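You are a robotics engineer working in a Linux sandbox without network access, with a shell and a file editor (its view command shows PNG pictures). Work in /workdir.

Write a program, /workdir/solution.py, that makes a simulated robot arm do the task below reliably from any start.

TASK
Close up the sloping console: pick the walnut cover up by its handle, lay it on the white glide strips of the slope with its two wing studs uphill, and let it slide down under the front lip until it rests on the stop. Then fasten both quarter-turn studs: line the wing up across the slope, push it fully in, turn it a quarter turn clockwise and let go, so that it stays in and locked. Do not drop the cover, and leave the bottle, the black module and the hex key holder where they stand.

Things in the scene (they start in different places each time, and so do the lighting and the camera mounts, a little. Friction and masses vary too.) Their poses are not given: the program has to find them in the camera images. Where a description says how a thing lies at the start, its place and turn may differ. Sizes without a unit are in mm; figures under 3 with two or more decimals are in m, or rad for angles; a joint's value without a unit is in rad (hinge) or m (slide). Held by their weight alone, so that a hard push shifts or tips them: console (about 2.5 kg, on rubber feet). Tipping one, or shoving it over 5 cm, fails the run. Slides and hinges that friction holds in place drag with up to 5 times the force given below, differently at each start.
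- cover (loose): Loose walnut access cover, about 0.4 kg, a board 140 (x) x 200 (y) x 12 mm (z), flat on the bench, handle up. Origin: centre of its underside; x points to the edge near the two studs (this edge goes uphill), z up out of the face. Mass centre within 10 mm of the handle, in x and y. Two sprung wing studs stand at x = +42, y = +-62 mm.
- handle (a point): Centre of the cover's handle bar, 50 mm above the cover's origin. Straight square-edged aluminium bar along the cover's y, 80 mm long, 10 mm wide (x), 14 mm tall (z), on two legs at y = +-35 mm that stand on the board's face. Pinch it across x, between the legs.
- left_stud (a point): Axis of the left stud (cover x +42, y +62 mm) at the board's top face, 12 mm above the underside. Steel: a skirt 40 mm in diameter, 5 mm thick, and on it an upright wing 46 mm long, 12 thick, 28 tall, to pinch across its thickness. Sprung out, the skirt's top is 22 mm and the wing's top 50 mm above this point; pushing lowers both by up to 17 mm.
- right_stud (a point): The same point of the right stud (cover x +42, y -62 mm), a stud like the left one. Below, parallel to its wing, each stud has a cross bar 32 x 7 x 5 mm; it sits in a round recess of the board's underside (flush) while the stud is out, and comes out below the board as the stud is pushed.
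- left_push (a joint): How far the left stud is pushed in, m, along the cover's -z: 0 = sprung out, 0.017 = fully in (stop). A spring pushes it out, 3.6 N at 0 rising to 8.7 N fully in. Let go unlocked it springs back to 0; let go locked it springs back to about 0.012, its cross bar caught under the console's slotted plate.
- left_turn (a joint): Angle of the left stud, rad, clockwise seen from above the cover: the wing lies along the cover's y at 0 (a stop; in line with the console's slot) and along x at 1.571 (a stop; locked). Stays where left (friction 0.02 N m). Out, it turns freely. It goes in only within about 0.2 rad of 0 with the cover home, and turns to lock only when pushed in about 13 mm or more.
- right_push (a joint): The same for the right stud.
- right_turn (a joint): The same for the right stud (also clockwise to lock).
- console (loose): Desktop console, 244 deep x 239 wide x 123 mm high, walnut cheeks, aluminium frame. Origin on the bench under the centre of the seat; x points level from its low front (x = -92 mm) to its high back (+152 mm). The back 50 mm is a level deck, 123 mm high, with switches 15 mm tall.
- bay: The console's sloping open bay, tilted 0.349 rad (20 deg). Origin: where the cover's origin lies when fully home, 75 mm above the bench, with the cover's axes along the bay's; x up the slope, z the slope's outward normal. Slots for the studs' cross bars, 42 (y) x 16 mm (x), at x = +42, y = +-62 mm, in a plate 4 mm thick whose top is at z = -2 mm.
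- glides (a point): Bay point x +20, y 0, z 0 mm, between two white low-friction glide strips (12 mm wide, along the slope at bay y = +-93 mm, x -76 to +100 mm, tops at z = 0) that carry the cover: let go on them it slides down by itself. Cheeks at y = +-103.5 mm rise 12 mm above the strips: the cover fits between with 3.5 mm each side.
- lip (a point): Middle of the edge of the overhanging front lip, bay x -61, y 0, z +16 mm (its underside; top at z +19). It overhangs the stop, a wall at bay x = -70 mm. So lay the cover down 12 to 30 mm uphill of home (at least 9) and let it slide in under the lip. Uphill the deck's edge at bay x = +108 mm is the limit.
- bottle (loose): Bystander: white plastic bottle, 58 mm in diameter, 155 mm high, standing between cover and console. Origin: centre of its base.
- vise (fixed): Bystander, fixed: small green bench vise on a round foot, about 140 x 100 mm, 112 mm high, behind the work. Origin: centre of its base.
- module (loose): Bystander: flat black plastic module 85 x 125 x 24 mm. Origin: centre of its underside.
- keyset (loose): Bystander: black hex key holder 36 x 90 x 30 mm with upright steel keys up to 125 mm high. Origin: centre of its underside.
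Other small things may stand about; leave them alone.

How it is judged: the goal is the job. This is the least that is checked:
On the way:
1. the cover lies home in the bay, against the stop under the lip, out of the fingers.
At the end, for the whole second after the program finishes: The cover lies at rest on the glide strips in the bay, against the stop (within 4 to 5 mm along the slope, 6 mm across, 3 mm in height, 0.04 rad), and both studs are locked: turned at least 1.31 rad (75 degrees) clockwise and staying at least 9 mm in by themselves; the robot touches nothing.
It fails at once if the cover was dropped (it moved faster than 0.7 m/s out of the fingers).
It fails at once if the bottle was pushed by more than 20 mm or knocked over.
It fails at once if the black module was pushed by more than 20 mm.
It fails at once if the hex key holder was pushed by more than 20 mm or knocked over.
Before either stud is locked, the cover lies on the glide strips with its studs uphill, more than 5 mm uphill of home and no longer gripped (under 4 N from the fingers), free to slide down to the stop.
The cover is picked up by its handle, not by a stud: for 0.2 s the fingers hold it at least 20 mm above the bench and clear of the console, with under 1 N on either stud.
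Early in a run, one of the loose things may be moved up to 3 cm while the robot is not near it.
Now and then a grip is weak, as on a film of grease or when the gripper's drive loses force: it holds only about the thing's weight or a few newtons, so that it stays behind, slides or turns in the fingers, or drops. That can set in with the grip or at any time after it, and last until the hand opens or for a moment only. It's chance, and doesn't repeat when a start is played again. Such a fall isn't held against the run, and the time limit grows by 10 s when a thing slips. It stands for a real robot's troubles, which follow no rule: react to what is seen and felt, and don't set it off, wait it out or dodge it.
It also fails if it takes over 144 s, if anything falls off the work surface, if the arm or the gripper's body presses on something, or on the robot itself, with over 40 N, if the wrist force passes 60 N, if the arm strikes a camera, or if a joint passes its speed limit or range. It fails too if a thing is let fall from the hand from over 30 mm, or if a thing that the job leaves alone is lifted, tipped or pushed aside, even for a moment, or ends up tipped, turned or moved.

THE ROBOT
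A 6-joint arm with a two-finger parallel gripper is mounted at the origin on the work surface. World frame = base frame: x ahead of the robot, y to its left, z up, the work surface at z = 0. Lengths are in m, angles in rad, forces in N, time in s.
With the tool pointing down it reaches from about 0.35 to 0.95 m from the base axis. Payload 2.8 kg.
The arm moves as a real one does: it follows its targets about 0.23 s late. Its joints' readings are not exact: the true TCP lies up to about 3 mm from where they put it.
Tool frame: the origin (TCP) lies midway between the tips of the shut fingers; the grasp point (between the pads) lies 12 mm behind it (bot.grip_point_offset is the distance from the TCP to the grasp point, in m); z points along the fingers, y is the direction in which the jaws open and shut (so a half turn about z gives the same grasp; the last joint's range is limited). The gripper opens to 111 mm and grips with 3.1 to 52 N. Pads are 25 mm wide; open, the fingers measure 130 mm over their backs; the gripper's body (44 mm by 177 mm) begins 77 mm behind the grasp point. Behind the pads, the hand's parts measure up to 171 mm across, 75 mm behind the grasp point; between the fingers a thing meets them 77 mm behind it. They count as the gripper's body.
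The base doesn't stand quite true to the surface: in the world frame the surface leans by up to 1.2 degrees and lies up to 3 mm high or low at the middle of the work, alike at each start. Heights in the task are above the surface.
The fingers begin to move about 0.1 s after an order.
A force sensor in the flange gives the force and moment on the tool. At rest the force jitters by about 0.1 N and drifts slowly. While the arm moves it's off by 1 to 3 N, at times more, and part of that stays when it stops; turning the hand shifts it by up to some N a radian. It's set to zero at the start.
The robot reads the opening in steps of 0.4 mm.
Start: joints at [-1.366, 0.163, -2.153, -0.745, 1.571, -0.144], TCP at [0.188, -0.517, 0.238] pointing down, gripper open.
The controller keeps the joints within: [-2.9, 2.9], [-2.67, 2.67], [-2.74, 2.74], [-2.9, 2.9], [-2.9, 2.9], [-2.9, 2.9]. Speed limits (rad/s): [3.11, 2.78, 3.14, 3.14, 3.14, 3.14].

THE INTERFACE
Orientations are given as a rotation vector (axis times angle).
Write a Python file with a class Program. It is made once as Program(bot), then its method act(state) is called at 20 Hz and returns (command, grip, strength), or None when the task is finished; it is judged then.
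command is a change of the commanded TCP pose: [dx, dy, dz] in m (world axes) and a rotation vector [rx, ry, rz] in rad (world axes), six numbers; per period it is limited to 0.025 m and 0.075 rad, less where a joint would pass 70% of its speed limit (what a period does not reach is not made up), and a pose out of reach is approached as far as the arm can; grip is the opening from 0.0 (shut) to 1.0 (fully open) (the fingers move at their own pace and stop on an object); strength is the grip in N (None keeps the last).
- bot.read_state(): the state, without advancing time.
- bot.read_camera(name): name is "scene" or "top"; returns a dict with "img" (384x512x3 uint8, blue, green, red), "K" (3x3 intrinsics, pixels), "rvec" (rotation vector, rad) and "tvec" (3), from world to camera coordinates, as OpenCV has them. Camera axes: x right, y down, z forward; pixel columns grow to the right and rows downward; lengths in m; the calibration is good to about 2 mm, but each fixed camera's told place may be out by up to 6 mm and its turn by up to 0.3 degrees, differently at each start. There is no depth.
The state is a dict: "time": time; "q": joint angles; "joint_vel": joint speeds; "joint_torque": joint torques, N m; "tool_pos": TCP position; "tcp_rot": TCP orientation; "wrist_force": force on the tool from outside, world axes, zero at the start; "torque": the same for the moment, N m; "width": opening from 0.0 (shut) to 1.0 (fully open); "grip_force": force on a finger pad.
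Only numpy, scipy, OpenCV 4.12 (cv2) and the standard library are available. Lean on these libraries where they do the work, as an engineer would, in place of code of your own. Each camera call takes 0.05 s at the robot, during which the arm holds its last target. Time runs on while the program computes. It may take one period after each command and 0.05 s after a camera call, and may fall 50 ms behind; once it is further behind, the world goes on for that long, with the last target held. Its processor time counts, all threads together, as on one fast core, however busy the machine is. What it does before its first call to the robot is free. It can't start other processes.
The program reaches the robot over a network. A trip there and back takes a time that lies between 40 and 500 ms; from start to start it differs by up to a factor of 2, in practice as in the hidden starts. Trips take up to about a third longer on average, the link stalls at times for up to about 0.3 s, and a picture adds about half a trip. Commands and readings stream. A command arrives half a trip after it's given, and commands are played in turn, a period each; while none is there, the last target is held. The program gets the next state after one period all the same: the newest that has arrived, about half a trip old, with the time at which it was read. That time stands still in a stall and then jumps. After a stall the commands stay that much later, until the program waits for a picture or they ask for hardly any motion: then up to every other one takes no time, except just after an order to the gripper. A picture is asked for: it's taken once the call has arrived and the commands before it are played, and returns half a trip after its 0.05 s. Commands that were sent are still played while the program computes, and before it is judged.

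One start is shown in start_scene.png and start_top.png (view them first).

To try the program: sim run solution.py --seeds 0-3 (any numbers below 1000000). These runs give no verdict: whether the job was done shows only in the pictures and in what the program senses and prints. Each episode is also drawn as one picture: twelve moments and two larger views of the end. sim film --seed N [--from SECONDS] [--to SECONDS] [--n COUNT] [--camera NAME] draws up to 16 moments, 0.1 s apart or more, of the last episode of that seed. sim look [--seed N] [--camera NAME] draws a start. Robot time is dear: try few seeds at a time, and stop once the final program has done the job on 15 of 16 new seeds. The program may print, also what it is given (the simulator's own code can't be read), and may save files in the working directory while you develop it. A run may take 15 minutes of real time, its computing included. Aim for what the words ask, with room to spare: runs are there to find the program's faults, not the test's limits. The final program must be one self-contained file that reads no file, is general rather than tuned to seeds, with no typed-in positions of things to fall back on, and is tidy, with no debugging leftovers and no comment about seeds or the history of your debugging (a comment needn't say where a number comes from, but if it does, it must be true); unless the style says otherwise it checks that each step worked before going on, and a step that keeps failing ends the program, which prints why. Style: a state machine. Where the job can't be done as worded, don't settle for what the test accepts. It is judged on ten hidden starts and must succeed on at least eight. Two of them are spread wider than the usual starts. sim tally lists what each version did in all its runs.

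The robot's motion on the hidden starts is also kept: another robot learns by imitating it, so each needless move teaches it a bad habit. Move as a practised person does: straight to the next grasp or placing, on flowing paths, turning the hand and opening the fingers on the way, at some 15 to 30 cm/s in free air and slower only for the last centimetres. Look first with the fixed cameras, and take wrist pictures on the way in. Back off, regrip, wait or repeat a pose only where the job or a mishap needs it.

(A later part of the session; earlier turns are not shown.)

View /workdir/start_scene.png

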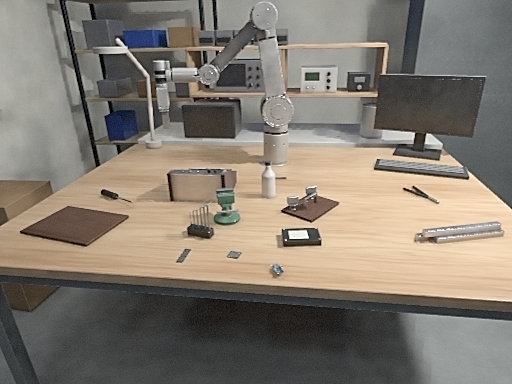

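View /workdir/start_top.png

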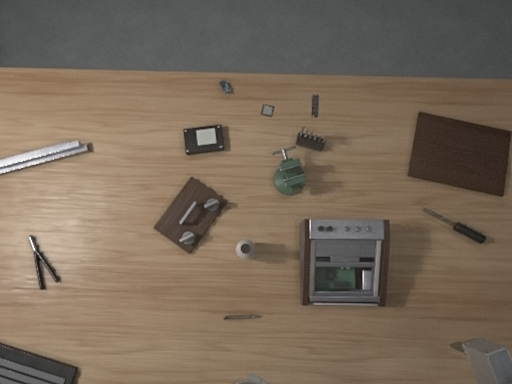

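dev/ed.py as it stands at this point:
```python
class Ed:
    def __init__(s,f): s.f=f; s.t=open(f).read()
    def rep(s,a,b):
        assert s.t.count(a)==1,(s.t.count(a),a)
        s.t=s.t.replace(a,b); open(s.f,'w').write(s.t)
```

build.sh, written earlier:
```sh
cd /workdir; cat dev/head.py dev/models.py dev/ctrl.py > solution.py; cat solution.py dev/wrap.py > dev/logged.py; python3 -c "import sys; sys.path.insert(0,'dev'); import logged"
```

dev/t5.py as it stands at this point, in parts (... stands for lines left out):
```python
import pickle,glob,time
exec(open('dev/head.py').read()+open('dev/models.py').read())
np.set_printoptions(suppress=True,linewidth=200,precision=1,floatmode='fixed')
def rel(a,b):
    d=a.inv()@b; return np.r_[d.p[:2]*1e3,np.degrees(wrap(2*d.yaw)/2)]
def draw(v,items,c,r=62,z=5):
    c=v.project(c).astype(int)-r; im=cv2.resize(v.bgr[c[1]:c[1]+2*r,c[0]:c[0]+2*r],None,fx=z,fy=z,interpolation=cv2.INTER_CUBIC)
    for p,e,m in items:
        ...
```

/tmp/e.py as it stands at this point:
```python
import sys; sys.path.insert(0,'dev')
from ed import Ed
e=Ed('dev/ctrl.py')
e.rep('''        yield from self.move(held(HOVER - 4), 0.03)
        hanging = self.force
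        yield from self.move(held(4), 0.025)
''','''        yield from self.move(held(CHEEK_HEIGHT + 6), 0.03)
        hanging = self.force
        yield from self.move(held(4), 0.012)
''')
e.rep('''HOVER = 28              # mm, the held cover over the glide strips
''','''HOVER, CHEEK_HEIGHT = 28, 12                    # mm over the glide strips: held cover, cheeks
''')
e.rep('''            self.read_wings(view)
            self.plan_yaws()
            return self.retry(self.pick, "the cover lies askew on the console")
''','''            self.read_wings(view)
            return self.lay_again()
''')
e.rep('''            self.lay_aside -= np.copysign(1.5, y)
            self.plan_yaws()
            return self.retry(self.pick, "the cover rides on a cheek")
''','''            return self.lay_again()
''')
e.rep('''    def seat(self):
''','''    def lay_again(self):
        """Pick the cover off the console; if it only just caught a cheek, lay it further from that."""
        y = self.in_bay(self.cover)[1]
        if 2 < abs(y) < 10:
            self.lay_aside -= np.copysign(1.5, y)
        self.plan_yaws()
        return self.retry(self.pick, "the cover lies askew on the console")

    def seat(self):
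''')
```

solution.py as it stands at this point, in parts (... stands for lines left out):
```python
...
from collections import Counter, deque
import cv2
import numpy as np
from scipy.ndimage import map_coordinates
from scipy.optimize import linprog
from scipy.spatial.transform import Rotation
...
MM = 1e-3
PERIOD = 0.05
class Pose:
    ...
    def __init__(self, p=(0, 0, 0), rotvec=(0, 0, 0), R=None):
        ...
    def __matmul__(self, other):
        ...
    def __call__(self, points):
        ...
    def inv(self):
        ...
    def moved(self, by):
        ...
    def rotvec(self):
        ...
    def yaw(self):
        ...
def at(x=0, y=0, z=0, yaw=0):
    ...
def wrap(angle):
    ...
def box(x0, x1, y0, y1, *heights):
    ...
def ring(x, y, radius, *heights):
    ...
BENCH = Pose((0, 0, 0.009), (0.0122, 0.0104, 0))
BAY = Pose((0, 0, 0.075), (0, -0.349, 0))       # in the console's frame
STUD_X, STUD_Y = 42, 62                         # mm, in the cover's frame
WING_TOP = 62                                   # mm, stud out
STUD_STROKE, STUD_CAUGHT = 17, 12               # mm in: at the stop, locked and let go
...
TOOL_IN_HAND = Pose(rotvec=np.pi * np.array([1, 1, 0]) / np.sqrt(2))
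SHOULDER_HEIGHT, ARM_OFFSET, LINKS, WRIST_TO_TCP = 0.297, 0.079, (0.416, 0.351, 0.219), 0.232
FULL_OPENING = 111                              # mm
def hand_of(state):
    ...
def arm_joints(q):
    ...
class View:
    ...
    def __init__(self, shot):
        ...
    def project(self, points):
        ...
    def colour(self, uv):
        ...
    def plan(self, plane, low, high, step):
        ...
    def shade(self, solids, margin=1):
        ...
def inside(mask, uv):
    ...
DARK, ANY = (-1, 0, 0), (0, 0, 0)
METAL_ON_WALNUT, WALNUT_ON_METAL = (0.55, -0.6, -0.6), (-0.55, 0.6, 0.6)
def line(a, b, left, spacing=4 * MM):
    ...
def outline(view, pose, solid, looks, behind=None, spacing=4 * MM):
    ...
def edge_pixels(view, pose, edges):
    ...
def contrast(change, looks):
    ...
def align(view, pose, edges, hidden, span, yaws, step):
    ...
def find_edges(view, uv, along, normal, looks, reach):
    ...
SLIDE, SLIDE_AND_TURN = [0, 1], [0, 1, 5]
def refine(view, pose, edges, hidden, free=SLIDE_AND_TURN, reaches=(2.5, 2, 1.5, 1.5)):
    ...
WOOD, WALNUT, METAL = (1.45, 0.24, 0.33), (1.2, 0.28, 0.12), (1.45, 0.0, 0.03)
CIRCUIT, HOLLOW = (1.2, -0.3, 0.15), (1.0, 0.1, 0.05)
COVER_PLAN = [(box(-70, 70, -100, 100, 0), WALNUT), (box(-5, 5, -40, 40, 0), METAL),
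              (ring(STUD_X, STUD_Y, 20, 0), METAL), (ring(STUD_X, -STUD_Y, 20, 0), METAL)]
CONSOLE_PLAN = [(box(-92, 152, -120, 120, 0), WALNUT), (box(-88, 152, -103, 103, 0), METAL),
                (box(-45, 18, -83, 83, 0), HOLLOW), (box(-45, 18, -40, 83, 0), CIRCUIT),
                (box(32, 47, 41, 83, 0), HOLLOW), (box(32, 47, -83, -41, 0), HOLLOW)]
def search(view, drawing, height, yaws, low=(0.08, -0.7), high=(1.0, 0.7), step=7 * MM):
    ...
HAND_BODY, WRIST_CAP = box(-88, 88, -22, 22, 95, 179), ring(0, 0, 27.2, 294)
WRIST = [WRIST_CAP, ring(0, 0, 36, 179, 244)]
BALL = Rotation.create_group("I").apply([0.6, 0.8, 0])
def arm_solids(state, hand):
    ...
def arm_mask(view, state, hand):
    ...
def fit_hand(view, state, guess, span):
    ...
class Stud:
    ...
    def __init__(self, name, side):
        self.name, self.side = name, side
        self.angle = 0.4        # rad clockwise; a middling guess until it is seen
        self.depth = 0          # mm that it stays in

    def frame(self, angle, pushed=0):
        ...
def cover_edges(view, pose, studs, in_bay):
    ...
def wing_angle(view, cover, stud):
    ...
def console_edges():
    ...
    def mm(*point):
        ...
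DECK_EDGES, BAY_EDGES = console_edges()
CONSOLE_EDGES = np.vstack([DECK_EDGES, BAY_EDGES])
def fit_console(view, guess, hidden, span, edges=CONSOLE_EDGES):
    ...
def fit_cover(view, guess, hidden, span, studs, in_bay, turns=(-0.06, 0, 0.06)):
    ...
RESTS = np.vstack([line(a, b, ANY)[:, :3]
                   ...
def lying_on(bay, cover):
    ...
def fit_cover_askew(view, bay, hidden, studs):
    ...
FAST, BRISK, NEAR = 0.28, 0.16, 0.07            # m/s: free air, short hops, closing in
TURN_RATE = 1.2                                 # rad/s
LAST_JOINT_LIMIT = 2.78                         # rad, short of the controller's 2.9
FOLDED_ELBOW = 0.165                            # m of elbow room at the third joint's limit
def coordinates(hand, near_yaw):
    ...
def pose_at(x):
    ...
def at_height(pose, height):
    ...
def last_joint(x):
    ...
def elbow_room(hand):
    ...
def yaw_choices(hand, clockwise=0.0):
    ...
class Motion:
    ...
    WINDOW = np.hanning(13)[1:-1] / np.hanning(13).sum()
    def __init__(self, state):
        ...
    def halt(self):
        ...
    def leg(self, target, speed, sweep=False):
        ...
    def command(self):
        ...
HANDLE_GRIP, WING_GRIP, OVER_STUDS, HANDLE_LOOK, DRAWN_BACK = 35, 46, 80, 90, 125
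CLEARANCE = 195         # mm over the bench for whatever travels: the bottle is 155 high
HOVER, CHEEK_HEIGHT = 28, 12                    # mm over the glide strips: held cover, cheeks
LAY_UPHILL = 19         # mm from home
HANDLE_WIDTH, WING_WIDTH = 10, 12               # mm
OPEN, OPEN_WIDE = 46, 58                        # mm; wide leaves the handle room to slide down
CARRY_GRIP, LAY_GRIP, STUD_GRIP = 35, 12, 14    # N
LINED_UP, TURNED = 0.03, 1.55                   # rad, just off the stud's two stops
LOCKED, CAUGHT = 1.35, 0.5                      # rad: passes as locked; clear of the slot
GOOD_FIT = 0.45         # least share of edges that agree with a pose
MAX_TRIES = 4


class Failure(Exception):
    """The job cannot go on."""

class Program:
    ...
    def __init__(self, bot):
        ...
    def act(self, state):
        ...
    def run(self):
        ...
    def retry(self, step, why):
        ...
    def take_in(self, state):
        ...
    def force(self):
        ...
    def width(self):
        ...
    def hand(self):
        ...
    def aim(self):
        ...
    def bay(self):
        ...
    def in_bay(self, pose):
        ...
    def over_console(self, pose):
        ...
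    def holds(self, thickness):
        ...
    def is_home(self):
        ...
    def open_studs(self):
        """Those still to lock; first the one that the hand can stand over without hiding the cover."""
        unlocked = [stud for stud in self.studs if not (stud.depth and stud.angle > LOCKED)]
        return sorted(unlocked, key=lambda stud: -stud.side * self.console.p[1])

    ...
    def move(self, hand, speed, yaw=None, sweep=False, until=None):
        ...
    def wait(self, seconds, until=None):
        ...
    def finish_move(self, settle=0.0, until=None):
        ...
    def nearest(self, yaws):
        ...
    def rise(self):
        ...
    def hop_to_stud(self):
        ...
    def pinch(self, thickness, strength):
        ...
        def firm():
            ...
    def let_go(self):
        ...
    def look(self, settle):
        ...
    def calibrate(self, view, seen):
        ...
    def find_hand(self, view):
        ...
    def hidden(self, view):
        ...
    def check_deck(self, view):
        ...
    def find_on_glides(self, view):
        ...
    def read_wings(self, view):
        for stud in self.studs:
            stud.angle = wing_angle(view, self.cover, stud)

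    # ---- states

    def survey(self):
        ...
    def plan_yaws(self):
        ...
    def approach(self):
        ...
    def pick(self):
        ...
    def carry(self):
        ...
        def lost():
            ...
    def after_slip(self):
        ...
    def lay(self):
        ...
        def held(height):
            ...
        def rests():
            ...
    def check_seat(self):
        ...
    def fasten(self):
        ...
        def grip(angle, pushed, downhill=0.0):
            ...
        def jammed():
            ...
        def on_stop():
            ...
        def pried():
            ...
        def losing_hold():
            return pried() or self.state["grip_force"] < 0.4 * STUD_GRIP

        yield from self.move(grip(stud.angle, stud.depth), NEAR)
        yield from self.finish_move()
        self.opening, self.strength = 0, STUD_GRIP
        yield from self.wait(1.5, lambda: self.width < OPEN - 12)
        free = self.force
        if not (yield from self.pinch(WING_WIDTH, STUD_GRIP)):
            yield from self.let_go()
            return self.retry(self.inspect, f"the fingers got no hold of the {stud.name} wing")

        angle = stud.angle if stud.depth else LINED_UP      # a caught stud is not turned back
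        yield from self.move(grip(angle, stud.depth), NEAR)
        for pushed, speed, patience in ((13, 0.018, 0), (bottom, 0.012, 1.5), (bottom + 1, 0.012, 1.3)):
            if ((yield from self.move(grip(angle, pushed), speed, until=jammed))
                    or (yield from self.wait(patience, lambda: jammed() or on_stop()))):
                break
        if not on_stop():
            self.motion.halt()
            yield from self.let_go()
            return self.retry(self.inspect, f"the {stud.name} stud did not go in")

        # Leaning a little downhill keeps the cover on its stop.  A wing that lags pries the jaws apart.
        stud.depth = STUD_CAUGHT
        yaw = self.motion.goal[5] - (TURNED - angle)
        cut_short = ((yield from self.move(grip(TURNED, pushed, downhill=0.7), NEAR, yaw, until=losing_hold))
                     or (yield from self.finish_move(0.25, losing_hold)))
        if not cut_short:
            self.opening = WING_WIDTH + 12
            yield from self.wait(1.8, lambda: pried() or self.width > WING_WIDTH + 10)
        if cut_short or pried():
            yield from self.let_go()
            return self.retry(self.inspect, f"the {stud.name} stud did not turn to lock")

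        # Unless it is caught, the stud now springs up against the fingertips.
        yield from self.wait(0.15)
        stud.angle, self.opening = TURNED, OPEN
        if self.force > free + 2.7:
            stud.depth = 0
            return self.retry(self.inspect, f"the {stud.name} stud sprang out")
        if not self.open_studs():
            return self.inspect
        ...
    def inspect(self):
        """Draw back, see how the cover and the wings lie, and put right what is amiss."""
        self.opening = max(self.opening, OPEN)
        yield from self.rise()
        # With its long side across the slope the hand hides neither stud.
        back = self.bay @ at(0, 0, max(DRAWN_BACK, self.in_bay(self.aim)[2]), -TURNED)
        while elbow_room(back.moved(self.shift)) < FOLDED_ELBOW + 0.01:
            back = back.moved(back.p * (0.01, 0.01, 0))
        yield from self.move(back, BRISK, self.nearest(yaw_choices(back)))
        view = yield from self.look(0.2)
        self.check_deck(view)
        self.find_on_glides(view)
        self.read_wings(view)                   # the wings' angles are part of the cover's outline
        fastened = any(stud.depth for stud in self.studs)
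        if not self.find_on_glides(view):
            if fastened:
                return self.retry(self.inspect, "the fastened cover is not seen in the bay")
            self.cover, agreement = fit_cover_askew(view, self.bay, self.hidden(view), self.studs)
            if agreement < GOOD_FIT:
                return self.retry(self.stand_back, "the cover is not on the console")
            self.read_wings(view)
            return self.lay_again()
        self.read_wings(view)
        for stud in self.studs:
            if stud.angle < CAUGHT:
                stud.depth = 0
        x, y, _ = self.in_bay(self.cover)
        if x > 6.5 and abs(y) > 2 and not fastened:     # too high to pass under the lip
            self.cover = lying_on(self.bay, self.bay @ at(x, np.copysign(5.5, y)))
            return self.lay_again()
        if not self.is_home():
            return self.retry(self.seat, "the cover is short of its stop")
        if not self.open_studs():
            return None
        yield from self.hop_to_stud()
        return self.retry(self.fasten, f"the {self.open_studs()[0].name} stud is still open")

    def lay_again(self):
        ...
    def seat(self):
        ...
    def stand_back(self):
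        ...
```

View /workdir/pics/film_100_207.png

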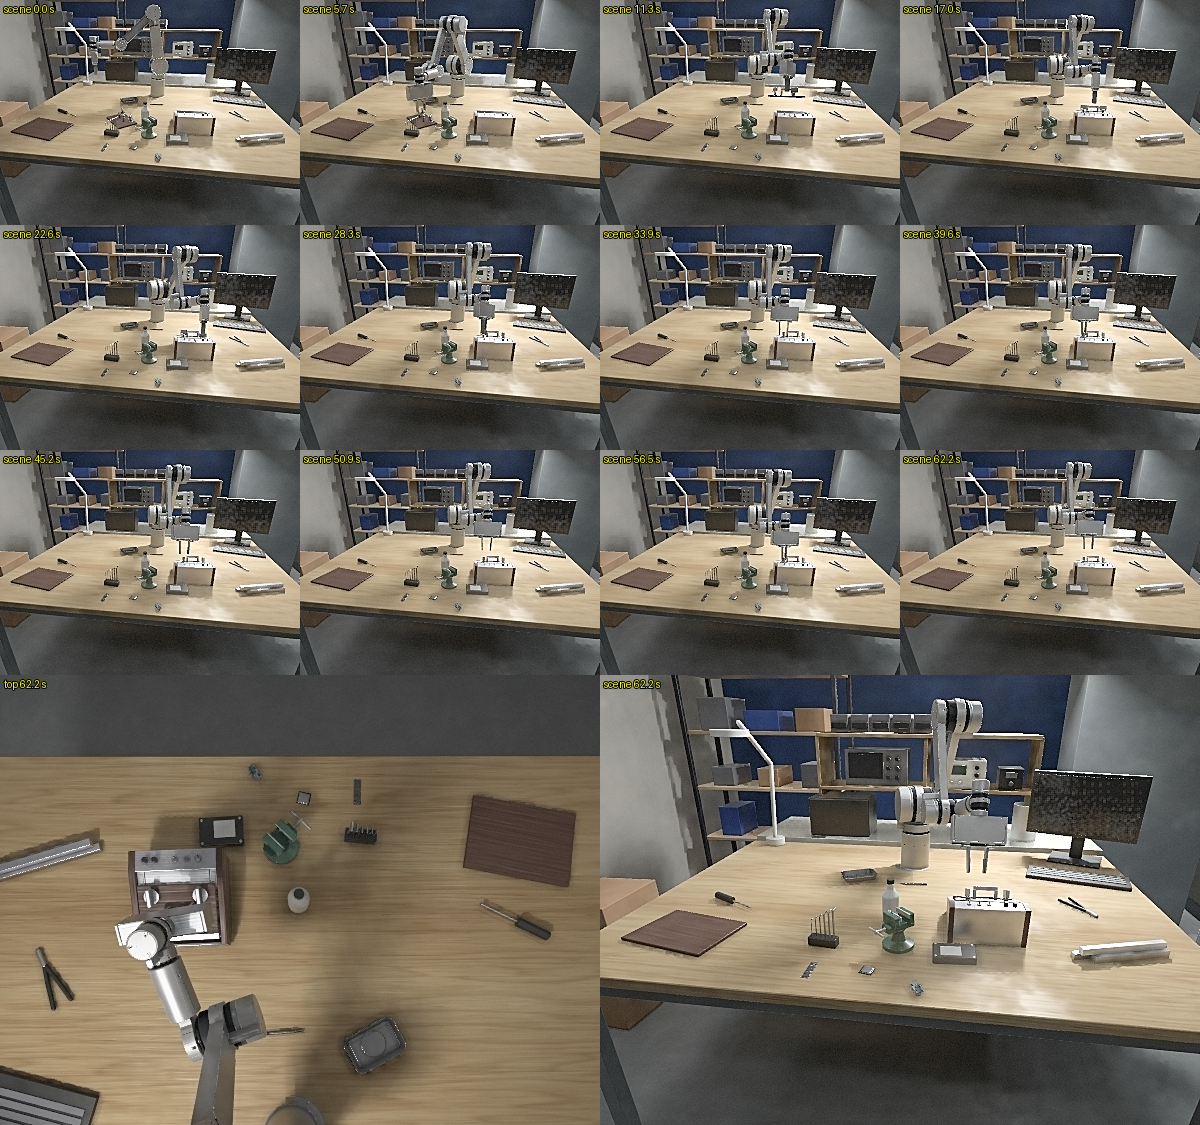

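```bash
cd /workdir && sim run dev/logged.py --seeds 207 && f=$(ls data/r*.pkl | tail -1) && s=${f: -10:6} && python3 dev/plot.py $s
```

View /workdir/dev/z2.png

```text
seed 207: ran (62.79 s, 1.03 s of it while the program computed)
  peaks (forces smoothed over 0.04 s; joint_speed as a share of its limit): {'wrist_N': 21.33, 'joint_speed': 0.41}
  printed:
    /workdir/data/r1799220871212125275.pkl
      0.0 survey    console [ 5.9  4.3 -3.6] 0.82   cover [ 1.8 -3.2  1.2] 0.84   cover [-1.8  3.3  1.2] 0.59
      0.0 approach    hand [-5.7 -1.3  0.0] 0.91   console [-0.0 -0.0  0.0] 0.82   cover [-0.1 -0.1 -0.1] 0.92
      4.7 pick 
      6.7 carry 
     11.4 lay    hand [0.1 0.4 0.0] 0.76   console [-0.7 -0.6  0.2] 0.87   cover [-1.1 -1.6  0.0] 0.67
     16.6 check_seat    cover [-11.8   0.5   0.3] 0.73
     18.8 fasten 
     26.8 fasten 
     34.1 inspect    console [ 1.7 -0.2  0.0] 0.86   cover [-9.7  1.3 -0.4] 0.84   cover [-9.8  1.5 -0.5] 0.8237.1 s: the right stud is still open.
     wings 1.50 1.35 
     37.1 fasten 
     42.1 inspect    console [ 1.4 -0.5  0.1] 0.84   cover [-10.3   1.8  -0.4] 0.89   cover [-10.4   2.0  -0.5] 0.8545.0 s: the right stud is still open.
     wings 1.55 1.35 
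     45.0 fasten 
     50.2 inspect    console [ 1.4 -0.4  0.0] 0.84   cover [-11.0   2.0  -0.3] 0.90   cover [-11.0   2.2  -0.4] 0.8453.1 s: the right stud is still open.
     wings 1.50 1.35 
     53.1 fasten 
     58.2 inspect    console [ 1.5 -0.3  0.0] 0.84   cover [-11.0   2.4  -0.2] 0.86   cover [-11.0   2.5  -0.3] 0.81Gave up: the right stud is still open, 4 times.
seed 207 drawn, picture: /workdir/pics/film_101_207.png
1 run
```

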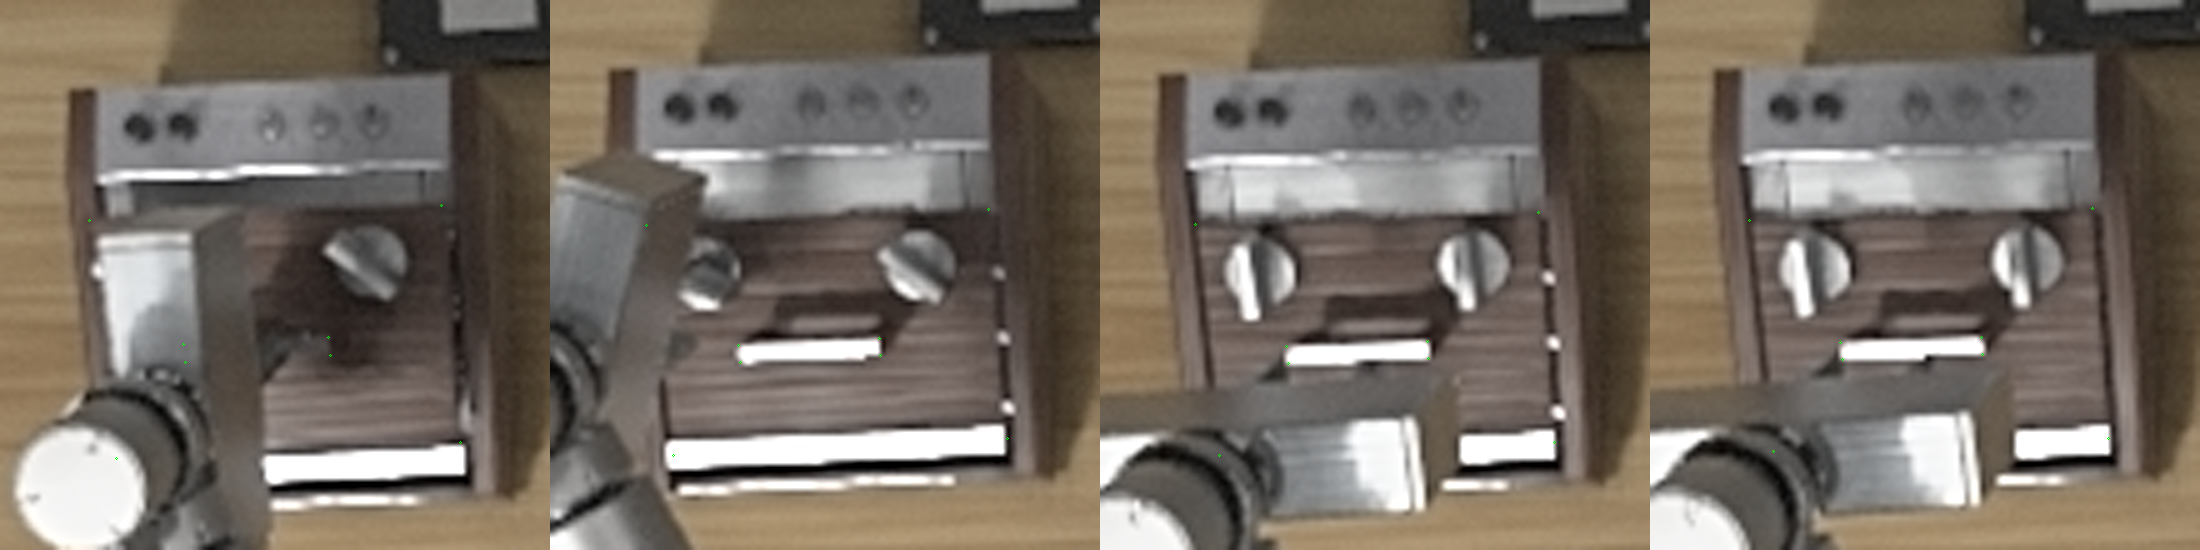

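```bash
cd /workdir && cat > /tmp/w.py <<'E'
import pickle,sys,glob,numpy as np
sys.path.insert(0,'.')
from solution import *
np.set_printoptions(suppress=True,precision=2,linewidth=200)
cases=[]
for f in sorted(glob.glob('data/r*.pkl')):
    try: log,shots,fits=pickle.load(open(f,'rb'))
    except Exception as e: continue
    ks=[k for k,s in enumerate(shots) if s[1]=='inspect' and s[0]=='top']
    if not ks or ks[-1]!=len(shots)-1: continue
    k=ks[-1]; c=[x for x in fits if x[0]=='cover' and x[1]==k]
    if not c or c[-1][4]<.6: continue
    cases.append((f[-10:-4],View(shots[k][2]),Pose(c[-1][2],R=c[-1][3])))
def wa2(view,cover,stud,span=2,both=True,L=23):
    angles = np.arange(-0.1, 1.75, 0.05)
    top, scores = box(-6, 6, -L, L, WING_TOP), []
    sides = np.vstack([line(top[1], top[2], ANY, 2 * MM), line(top[3], top[0], ANY, 2 * MM)])
    for angle in angles:
        uv, _, normal = edge_pixels(view, cover @ stud.frame(angle, stud.depth), sides)
        across = uv[:, None] + normal[:, None] * np.arange(-span, span+.1, 0.5)[:, None]
        change = np.diff(view.colour(across)[..., 0], axis=1).reshape(2, len(uv) // 2, -1)
        scores.append((change.mean(axis=1)**2).sum())
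    return angles[np.argmax(scores)]
for name,fn in (('now',wing_angle),('sq',wa2),('sq3',lambda *a:wa2(*a,span=3)),('sqL',lambda *a:wa2(*a,L=19))):
    r=[]
    for n,v,p in cases:
        for s in (Stud('l',1),Stud('r',-1)):
            s.depth=12; r.append(fn(v,p,s))
    print(name,len(r),np.array(r))
E
python3 /tmp/w.py
```

```text
now 56 [1.55 1.55 1.5  1.55 1.5  1.55 1.55 1.5  1.55 1.55 1.55 1.5  1.55 1.55 1.5  1.5  1.55 1.55 1.55 1.55 1.5  1.5  1.5  1.55 1.57 1.57 1.57 1.55 1.5  1.5  1.5  1.5  1.55 1.55 1.55 1.55 1.5  1.55 1.5
 1.57 1.5  1.55 1.55 1.55 1.5  1.55 1.4  1.5  1.5  1.55 1.5  1.55 1.5  1.55 1.5  1.3 ]
sq 56 [1.55 1.5  1.5  1.55 1.5  1.55 1.5  1.55 1.5  1.5  1.5  1.5  1.55 1.55 1.55 1.5  1.5  1.55 1.5  1.55 1.5  1.5  1.55 1.55 1.55 1.5  1.55 1.55 1.5  1.55 1.5  1.5  1.55 1.5  1.5  1.55 1.5  1.55 1.5
 1.6  1.5  1.55 1.55 1.5  1.5  1.55 1.5  1.55 1.5  1.5  1.5  1.55 1.5  1.55 1.5  1.25]
sq3 56 [1.55 1.55 1.5  1.55 1.5  1.5  1.5  1.5  1.5  1.5  1.5  1.5  1.55 1.55 1.55 1.5  1.5  1.55 1.55 1.55 1.5  1.5  1.55 1.55 1.55 1.5  1.55 1.55 1.5  1.55 1.5  1.5  1.55 1.55 1.5  1.55 1.5  1.55 1.5
 1.6  1.5  1.55 1.55 1.5  1.5  1.55 1.45 1.55 1.5  1.5  1.5  1.55 1.5  1.55 1.55 1.2 ]
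sqL 56 [1.5  1.55 1.5  1.55 1.5  1.55 1.5  1.55 1.5  1.5  1.5  1.55 1.55 1.55 1.55 1.5  1.55 1.55 1.5  1.55 1.5  1.5  1.5  1.55 1.55 1.5  1.55 1.55 1.5  1.5  1.5  1.45 1.55 1.55 1.5  1.55 1.5  1.5  1.5
 1.6  1.5  1.5  1.55 1.5  1.5  1.55 1.45 1.55 1.5  1.5  1.5  1.55 1.55 1.55 1.5  1.2 ]
```

```bash
cd /workdir && cat > /tmp/e.py <<'E'
import sys; sys.path.insert(0,'dev')
from ed import Ed
m=Ed('dev/models.py')
m.rep('''        self.depth = 0          # mm that it stays in
''','''        self.depth = 0          # mm that it stays in
        self.locked = False     # felt to turn the whole way and to stay in
''')
e=Ed('dev/ctrl.py')
e.rep('''LOCKED, CAUGHT = 1.35, 0.5                      # rad: passes as locked; clear of the slot
''','''CAUGHT = 0.5            # rad, a cross bar clear of its slot
GLARE = 0.4             # rad by which a wing may be misread; the fingers feel its turn better
''')
e.rep("if not (stud.depth and stud.angle > LOCKED)]","if not stud.locked]")
e.rep('''f"the {stud.name} stud sprang out")
''','''f"the {stud.name} stud sprang out")
        stud.locked = True
''')
e.rep('''        for stud in self.studs:
            if stud.angle < CAUGHT:
''','''        for stud in self.studs:
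            if stud.angle < TURNED - GLARE:
                stud.locked = False
            if stud.angle < CAUGHT:
''')
E
python3 /tmp/e.py && sh dev/build.sh && grep -n LOCKED solution.py; sim run solution.py --seeds 207; sim run dev/f_halfturn.py --seeds 11
```

```text
seed 207: ran (37.86 s, 0.67 s of it while the program computed)
  peaks (forces smoothed over 0.04 s; joint_speed as a share of its limit): {'wrist_N': 21.87, 'joint_speed': 0.41}
  printed:
    The cover is home and both studs are locked.
seed 207 drawn, picture: /workdir/pics/film_102_207.png
1 run
seed 11: ran (53.98 s, 0.84 s of it while the program computed)
  peaks (forces smoothed over 0.04 s; joint_speed as a share of its limit): {'wrist_N': 25.4, 'joint_speed': 0.39}
  printed:
    /workdir/data/r1799220982509221831.pkl
      0.0 survey    console [ 3.3  6.1 -1.2] 0.94   cover [ 2.5  0.2 -4.0] 0.95   cover [-2.5 -0.7 -3.8] 0.66
      0.0 approach    hand [-5.2 -4.2  0.0] 0.78   console [-0.0  0.0  0.0] 0.94   cover [-13.5  17.0  -0.3] 0.91
      4.7 pick 
      6.9 carry 
     11.0 lay    hand [0.7 1.6 0.1] 0.88   console [-0.1 -0.8  0.3] 0.97   cover [-2.0  0.2  0.0] 0.92
     16.6 check_seat    cover [-10.7   0.9  -0.5] 0.77
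     18.8 fasten 
     26.9 fasten 
     33.6 inspect    console [-0.0 -0.8  0.3] 0.89   cover [-11.0   1.4  -0.5] 0.72   cover [-10.9   1.4  -0.4] 0.8836.9 s: the left stud is still open.
     wings 0.85 0.90 
     36.9 fasten 
     44.1 fasten 
     50.0 inspect    console [ 0.0 -0.7  0.2] 0.87   cover [-10.7   1.5  -0.3] 0.90   cover [-10.7   1.6  -0.4] 0.90 wings 1.50 1.55 The cover is home and both studs are locked.
seed 11 drawn, picture: /workdir/pics/film_103_11.png
1 run
```

```bash
cd /workdir && md5sum solution.py && sim run solution.py --seeds 300-307 | grep -v "printed:"
```

```text
a627c26df8a782af2732f33bc375ea9a  solution.py
seed 300: ran (40.78 s, 0.65 s of it while the program computed)
  peaks (forces smoothed over 0.04 s; joint_speed as a share of its limit): {'wrist_N': 27.44, 'joint_speed': 0.52}
    The cover is home and both studs are locked.
seed 301: ran (38.78 s, 0.7 s of it while the program computed)
  peaks (forces smoothed over 0.04 s; joint_speed as a share of its limit): {'wrist_N': 25.37, 'joint_speed': 0.37}
    The cover is home and both studs are locked.
seed 302: ran (41.83 s, 0.66 s of it while the program computed)
  peaks (forces smoothed over 0.04 s; joint_speed as a share of its limit): {'wrist_N': 23.08, 'joint_speed': 0.47}
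    The cover is home and both studs are locked.
seed 303: ran (43.97 s, 0.68 s of it while the program computed)
  peaks (forces smoothed over 0.04 s; joint_speed as a share of its limit): {'wrist_N': 22.99, 'joint_speed': 0.37}
    The cover is home and both studs are locked.
seed 304: ran (37.09 s, 0.64 s of it while the program computed)
  peaks (forces smoothed over 0.04 s; joint_speed as a share of its limit): {'wrist_N': 25.14, 'joint_speed': 0.44}
    The cover is home and both studs are locked.
seed 305: ran (43.23 s, 0.91 s of it while the program computed)
  peaks (forces smoothed over 0.04 s; joint_speed as a share of its limit): {'wrist_N': 23.98, 'joint_speed': 0.47}
    8.5 s: the cover slipped from the fingers.
    The cover is home and both studs are locked.
seed 306: ran (40.24 s, 0.64 s of it while the program computed)
  peaks (forces smoothed over 0.04 s; joint_speed as a share of its limit): {'wrist_N': 24.62, 'joint_speed': 0.5}
    The cover is home and both studs are locked.
seed 307: ran (40.03 s, 0.64 s of it while the program computed)
  peaks (forces smoothed over 0.04 s; joint_speed as a share of its limit): {'wrist_N': 24.97, 'joint_speed': 0.42}
    The cover is home and both studs are locked.
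seed 300 drawn, picture: /workdir/pics/film_111_300.png
seed 301 drawn, picture: /workdir/pics/film_111_301.png
seed 302 drawn, picture: /workdir/pics/film_111_302.png
seed 303 drawn, picture: /workdir/pics/film_111_303.png
seed 304 drawn, picture: /workdir/pics/film_111_304.png
seed 305 drawn, picture: /workdir/pics/film_111_305.png
seed 306 drawn, picture: /workdir/pics/film_111_306.png
seed 307 drawn, picture: /workdir/pics/film_111_307.png
8 run
```

```bash
cd /workdir && sim run solution.py --seeds 308-315 | grep -v "printed:"; sim tally | tail -6
```

```text
seed 308: ran (41.11 s, 0.67 s of it while the program computed)
  peaks (forces smoothed over 0.04 s; joint_speed as a share of its limit): {'wrist_N': 24.83, 'joint_speed': 0.37}
    The cover is home and both studs are locked.
seed 309: ran (54.55 s, 1.1 s of it while the program computed)
  peaks (forces smoothed over 0.04 s; joint_speed as a share of its limit): {'wrist_N': 26.52, 'joint_speed': 0.47}
    8.7 s: the cover slipped from the fingers.
    14.7 s: the cover slipped from the fingers.
    The cover is home and both studs are locked.
seed 310: ran (36.08 s, 0.67 s of it while the program computed)
  peaks (forces smoothed over 0.04 s; joint_speed as a share of its limit): {'wrist_N': 22.38, 'joint_speed': 0.43}
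    The cover is home and both studs are locked.
seed 311: ran (45.88 s, 0.91 s of it while the program computed)
  peaks (forces smoothed over 0.04 s; joint_speed as a share of its limit): {'wrist_N': 24.93, 'joint_speed': 0.42}
    8.0 s: the cover slipped from the fingers.
    The cover is home and both studs are locked.
seed 312: ran (40.04 s, 0.64 s of it while the program computed)
  peaks (forces smoothed over 0.04 s; joint_speed as a share of its limit): {'wrist_N': 27.12, 'joint_speed': 0.41}
    The cover is home and both studs are locked.
seed 313: ran (42.83 s, 0.91 s of it while the program computed)
  peaks (forces smoothed over 0.04 s; joint_speed as a share of its limit): {'wrist_N': 26.54, 'joint_speed': 0.43}
    7.8 s: the cover slipped from the fingers.
    The cover is home and both studs are locked.
seed 314: ran (40.45 s, 0.64 s of it while the program computed)
  peaks (forces smoothed over 0.04 s; joint_speed as a share of its limit): {'wrist_N': 22.43, 'joint_speed': 0.39}
    The cover is home and both studs are locked.
seed 315: ran (38.46 s, 0.69 s of it while the program computed)
  peaks (forces smoothed over 0.04 s; joint_speed as a share of its limit): {'wrist_N': 23.07, 'joint_speed': 0.42}
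    The cover is home and both studs are locked.
seed 308 drawn, picture: /workdir/pics/film_119_308.png
seed 309 drawn, picture: /workdir/pics/film_119_309.png
seed 310 drawn, picture: /workdir/pics/film_119_310.png
seed 311 drawn, picture: /workdir/pics/film_119_311.png
seed 312 drawn, picture: /workdir/pics/film_119_312.png
seed 313 drawn, picture: /workdir/pics/film_119_313.png
seed 314 drawn, picture: /workdir/pics/film_119_314.png
seed 315 drawn, picture: /workdir/pics/film_119_315.png
8 run
version 26, dev/f_cheek.py: 2 runs, on seeds 15-16; peak wrist force 27 N, highest fall 0 mm, largest shift of a thing to be left alone 0 mm
version 27, dev/f_cheek.py: 1 runs, on seeds 109; peak wrist force 27 N, highest fall 0 mm, largest shift of a thing to be left alone 0 mm
version 28, dev/logged.py: 2 runs, on seeds 109,207; peak wrist force 22 N, highest fall 0 mm, largest shift of a thing to be left alone 0 mm
version 29, solution.py: 8 runs, on seeds 200-207; peak wrist force 27 N, highest fall 0 mm, largest shift of a thing to be left alone 0 mm
version 30, solution.py as it stands: 17 runs, on seeds 207,300-315; peak wrist force 27 N, highest fall 0 mm, largest shift of a thing to be left alone 0 mm
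version 31, dev/f_halfturn.py: 1 runs, on seeds 11; peak wrist force 25 N, highest fall 0 mm, largest shift of a thing to be left alone 0 mm
```

```bash
cd /workdir && for s in $(seq 300 315); do sim film --seed $s --n 2 --camera top >/dev/null; done; python3 - <<'E'
import cv2,glob,os,numpy as np
ims=[]
for s in range(300,316):
    f=max(glob.glob(f'pics/part_*_{s}.png'),key=os.path.getmtime); im=cv2.imread(f)
    h,w=im.shape[:2]; a=im[:,:w//2][50:330,90:510]; b=im[:,w//2:][50:330,90:510]
    t=np.hstack([a,b]); cv2.putText(t,str(s),(5,20),0,.7,(0,255,255),2); ims.append(t)
for k in (0,1):
    cv2.imwrite(f'dev/m{k}.png',np.vstack([np.hstack(ims[8*k+i:8*k+i+2]) for i in range(0,8,2)]))
E
sim film --seed 309 --from 6.5 --to 16 --n 16 --camera scene
```

View /workdir/dev/m0.png

View /workdir/dev/m1.png

```text
picture: /workdir/pics/part_34_309.png
```

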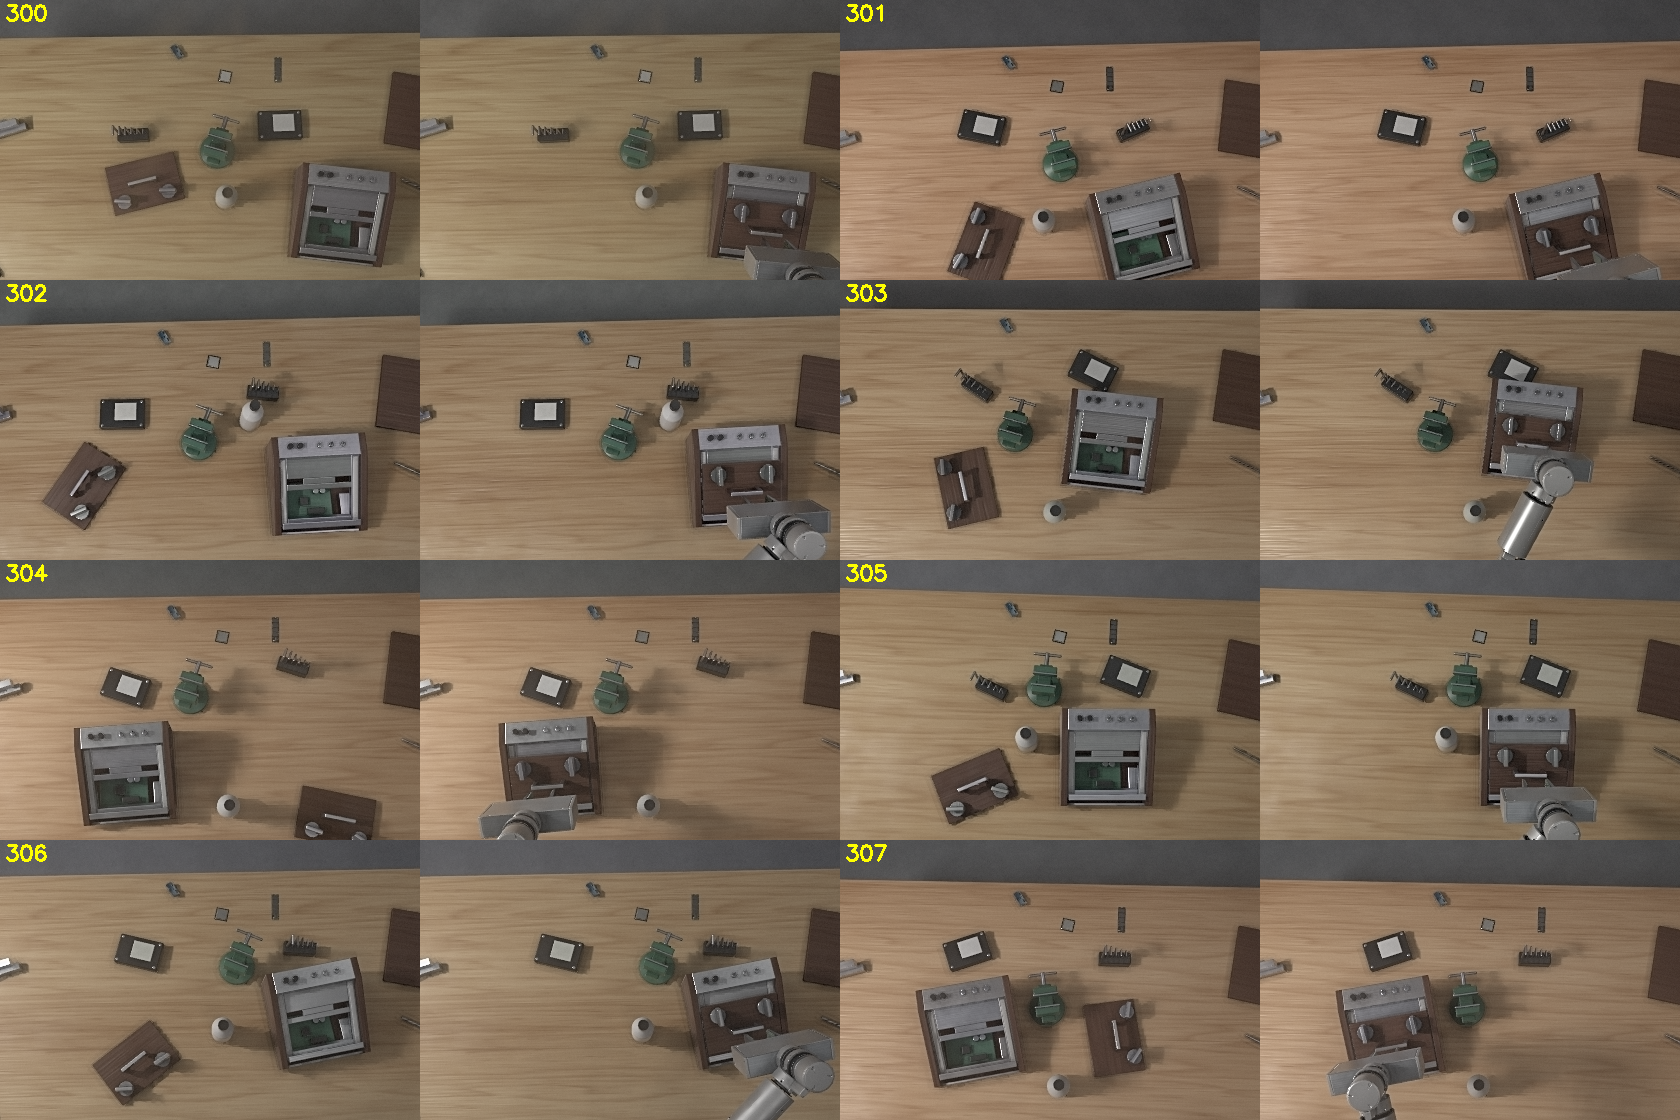

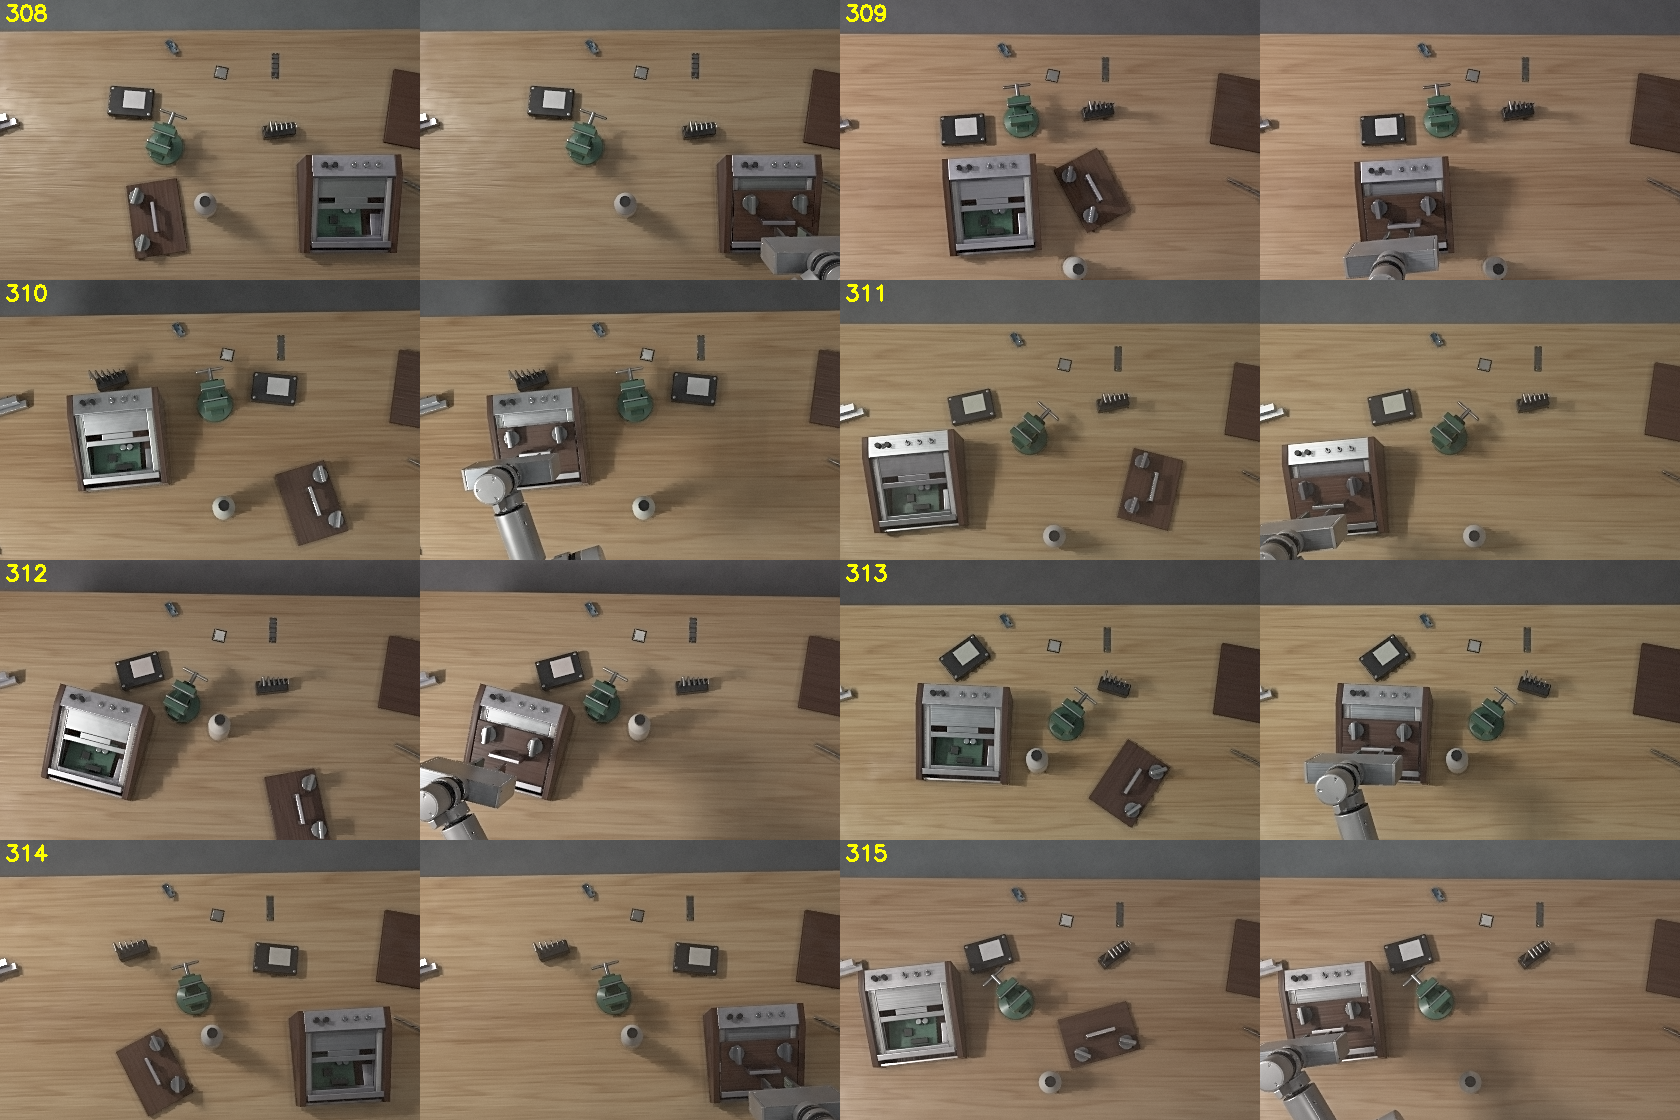

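View /workdir/pics/part_34_309.png

```bash
cd /workdir && for s in 300 301 302 303 309 311 314; do sim film --seed $s --from 6 --n 2 --camera top >/dev/null; done; python3 - <<'E'
import cv2,glob,os,numpy as np
ims=[]
for s in (300,301,302,303,309,311,314,314):
    f=max(glob.glob(f'pics/part_*_{s}.png'),key=os.path.getmtime); im=cv2.imread(f)
    h,w=im.shape[:2]; a=im[:,:w//2][50:330,90:510]; b=im[:,w//2:][50:330,90:510]
    t=cv2.addWeighted(a,.5,b,.5,0); cv2.putText(t,str(s),(5,20),0,.7,(0,255,255),2); ims.append(t)
cv2.imwrite('dev/m2.png',np.vstack([np.hstack(ims[:4]),np.hstack(ims[4:])]))
E
python3 -m pyflakes solution.py; grep -n -i "seed\|pickle\|open(" solution.py; md5sum solution.py
```

View /workdir/dev/m2.png

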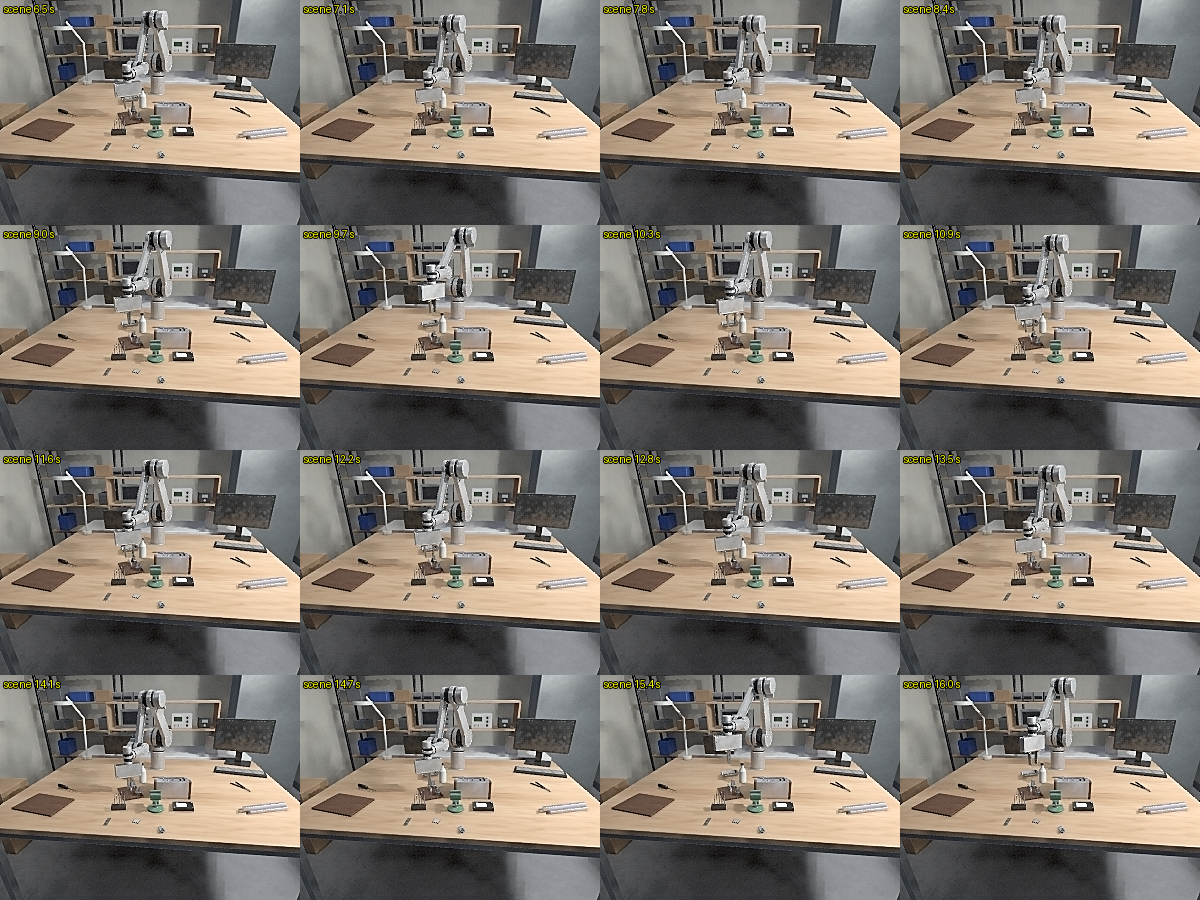

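```text
a627c26df8a782af2732f33bc375ea9a  solution.py
```

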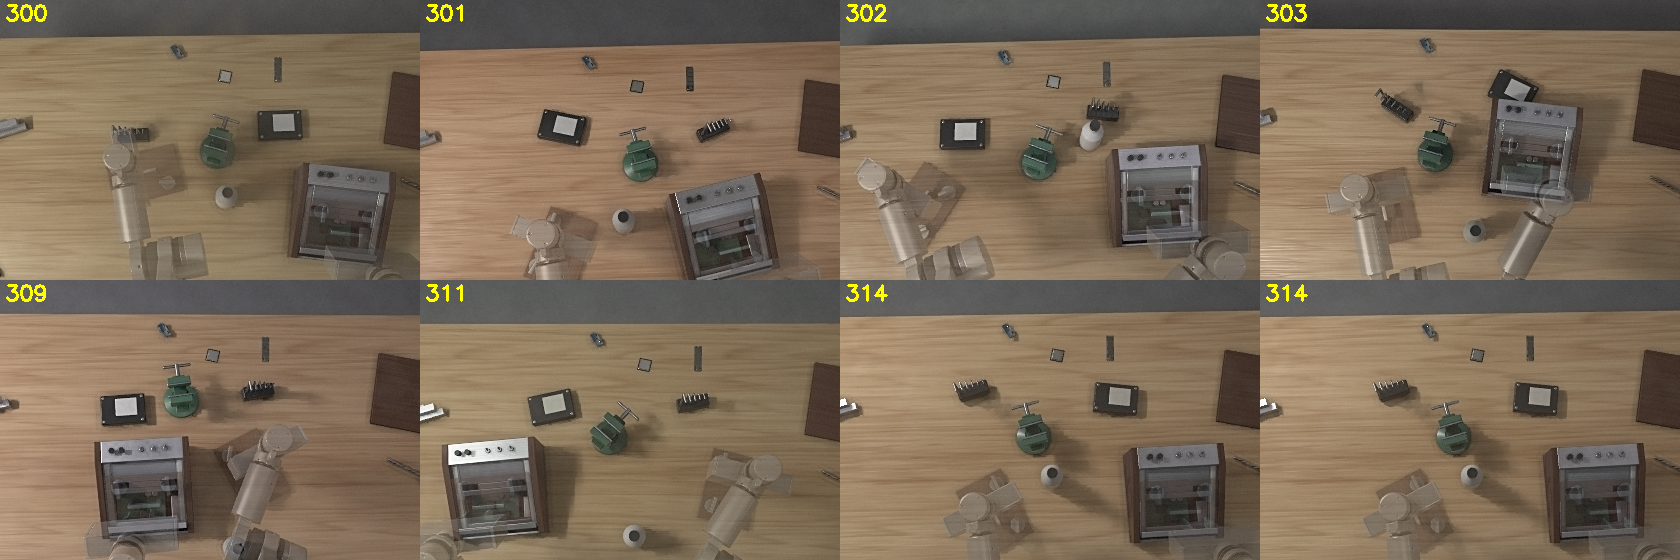

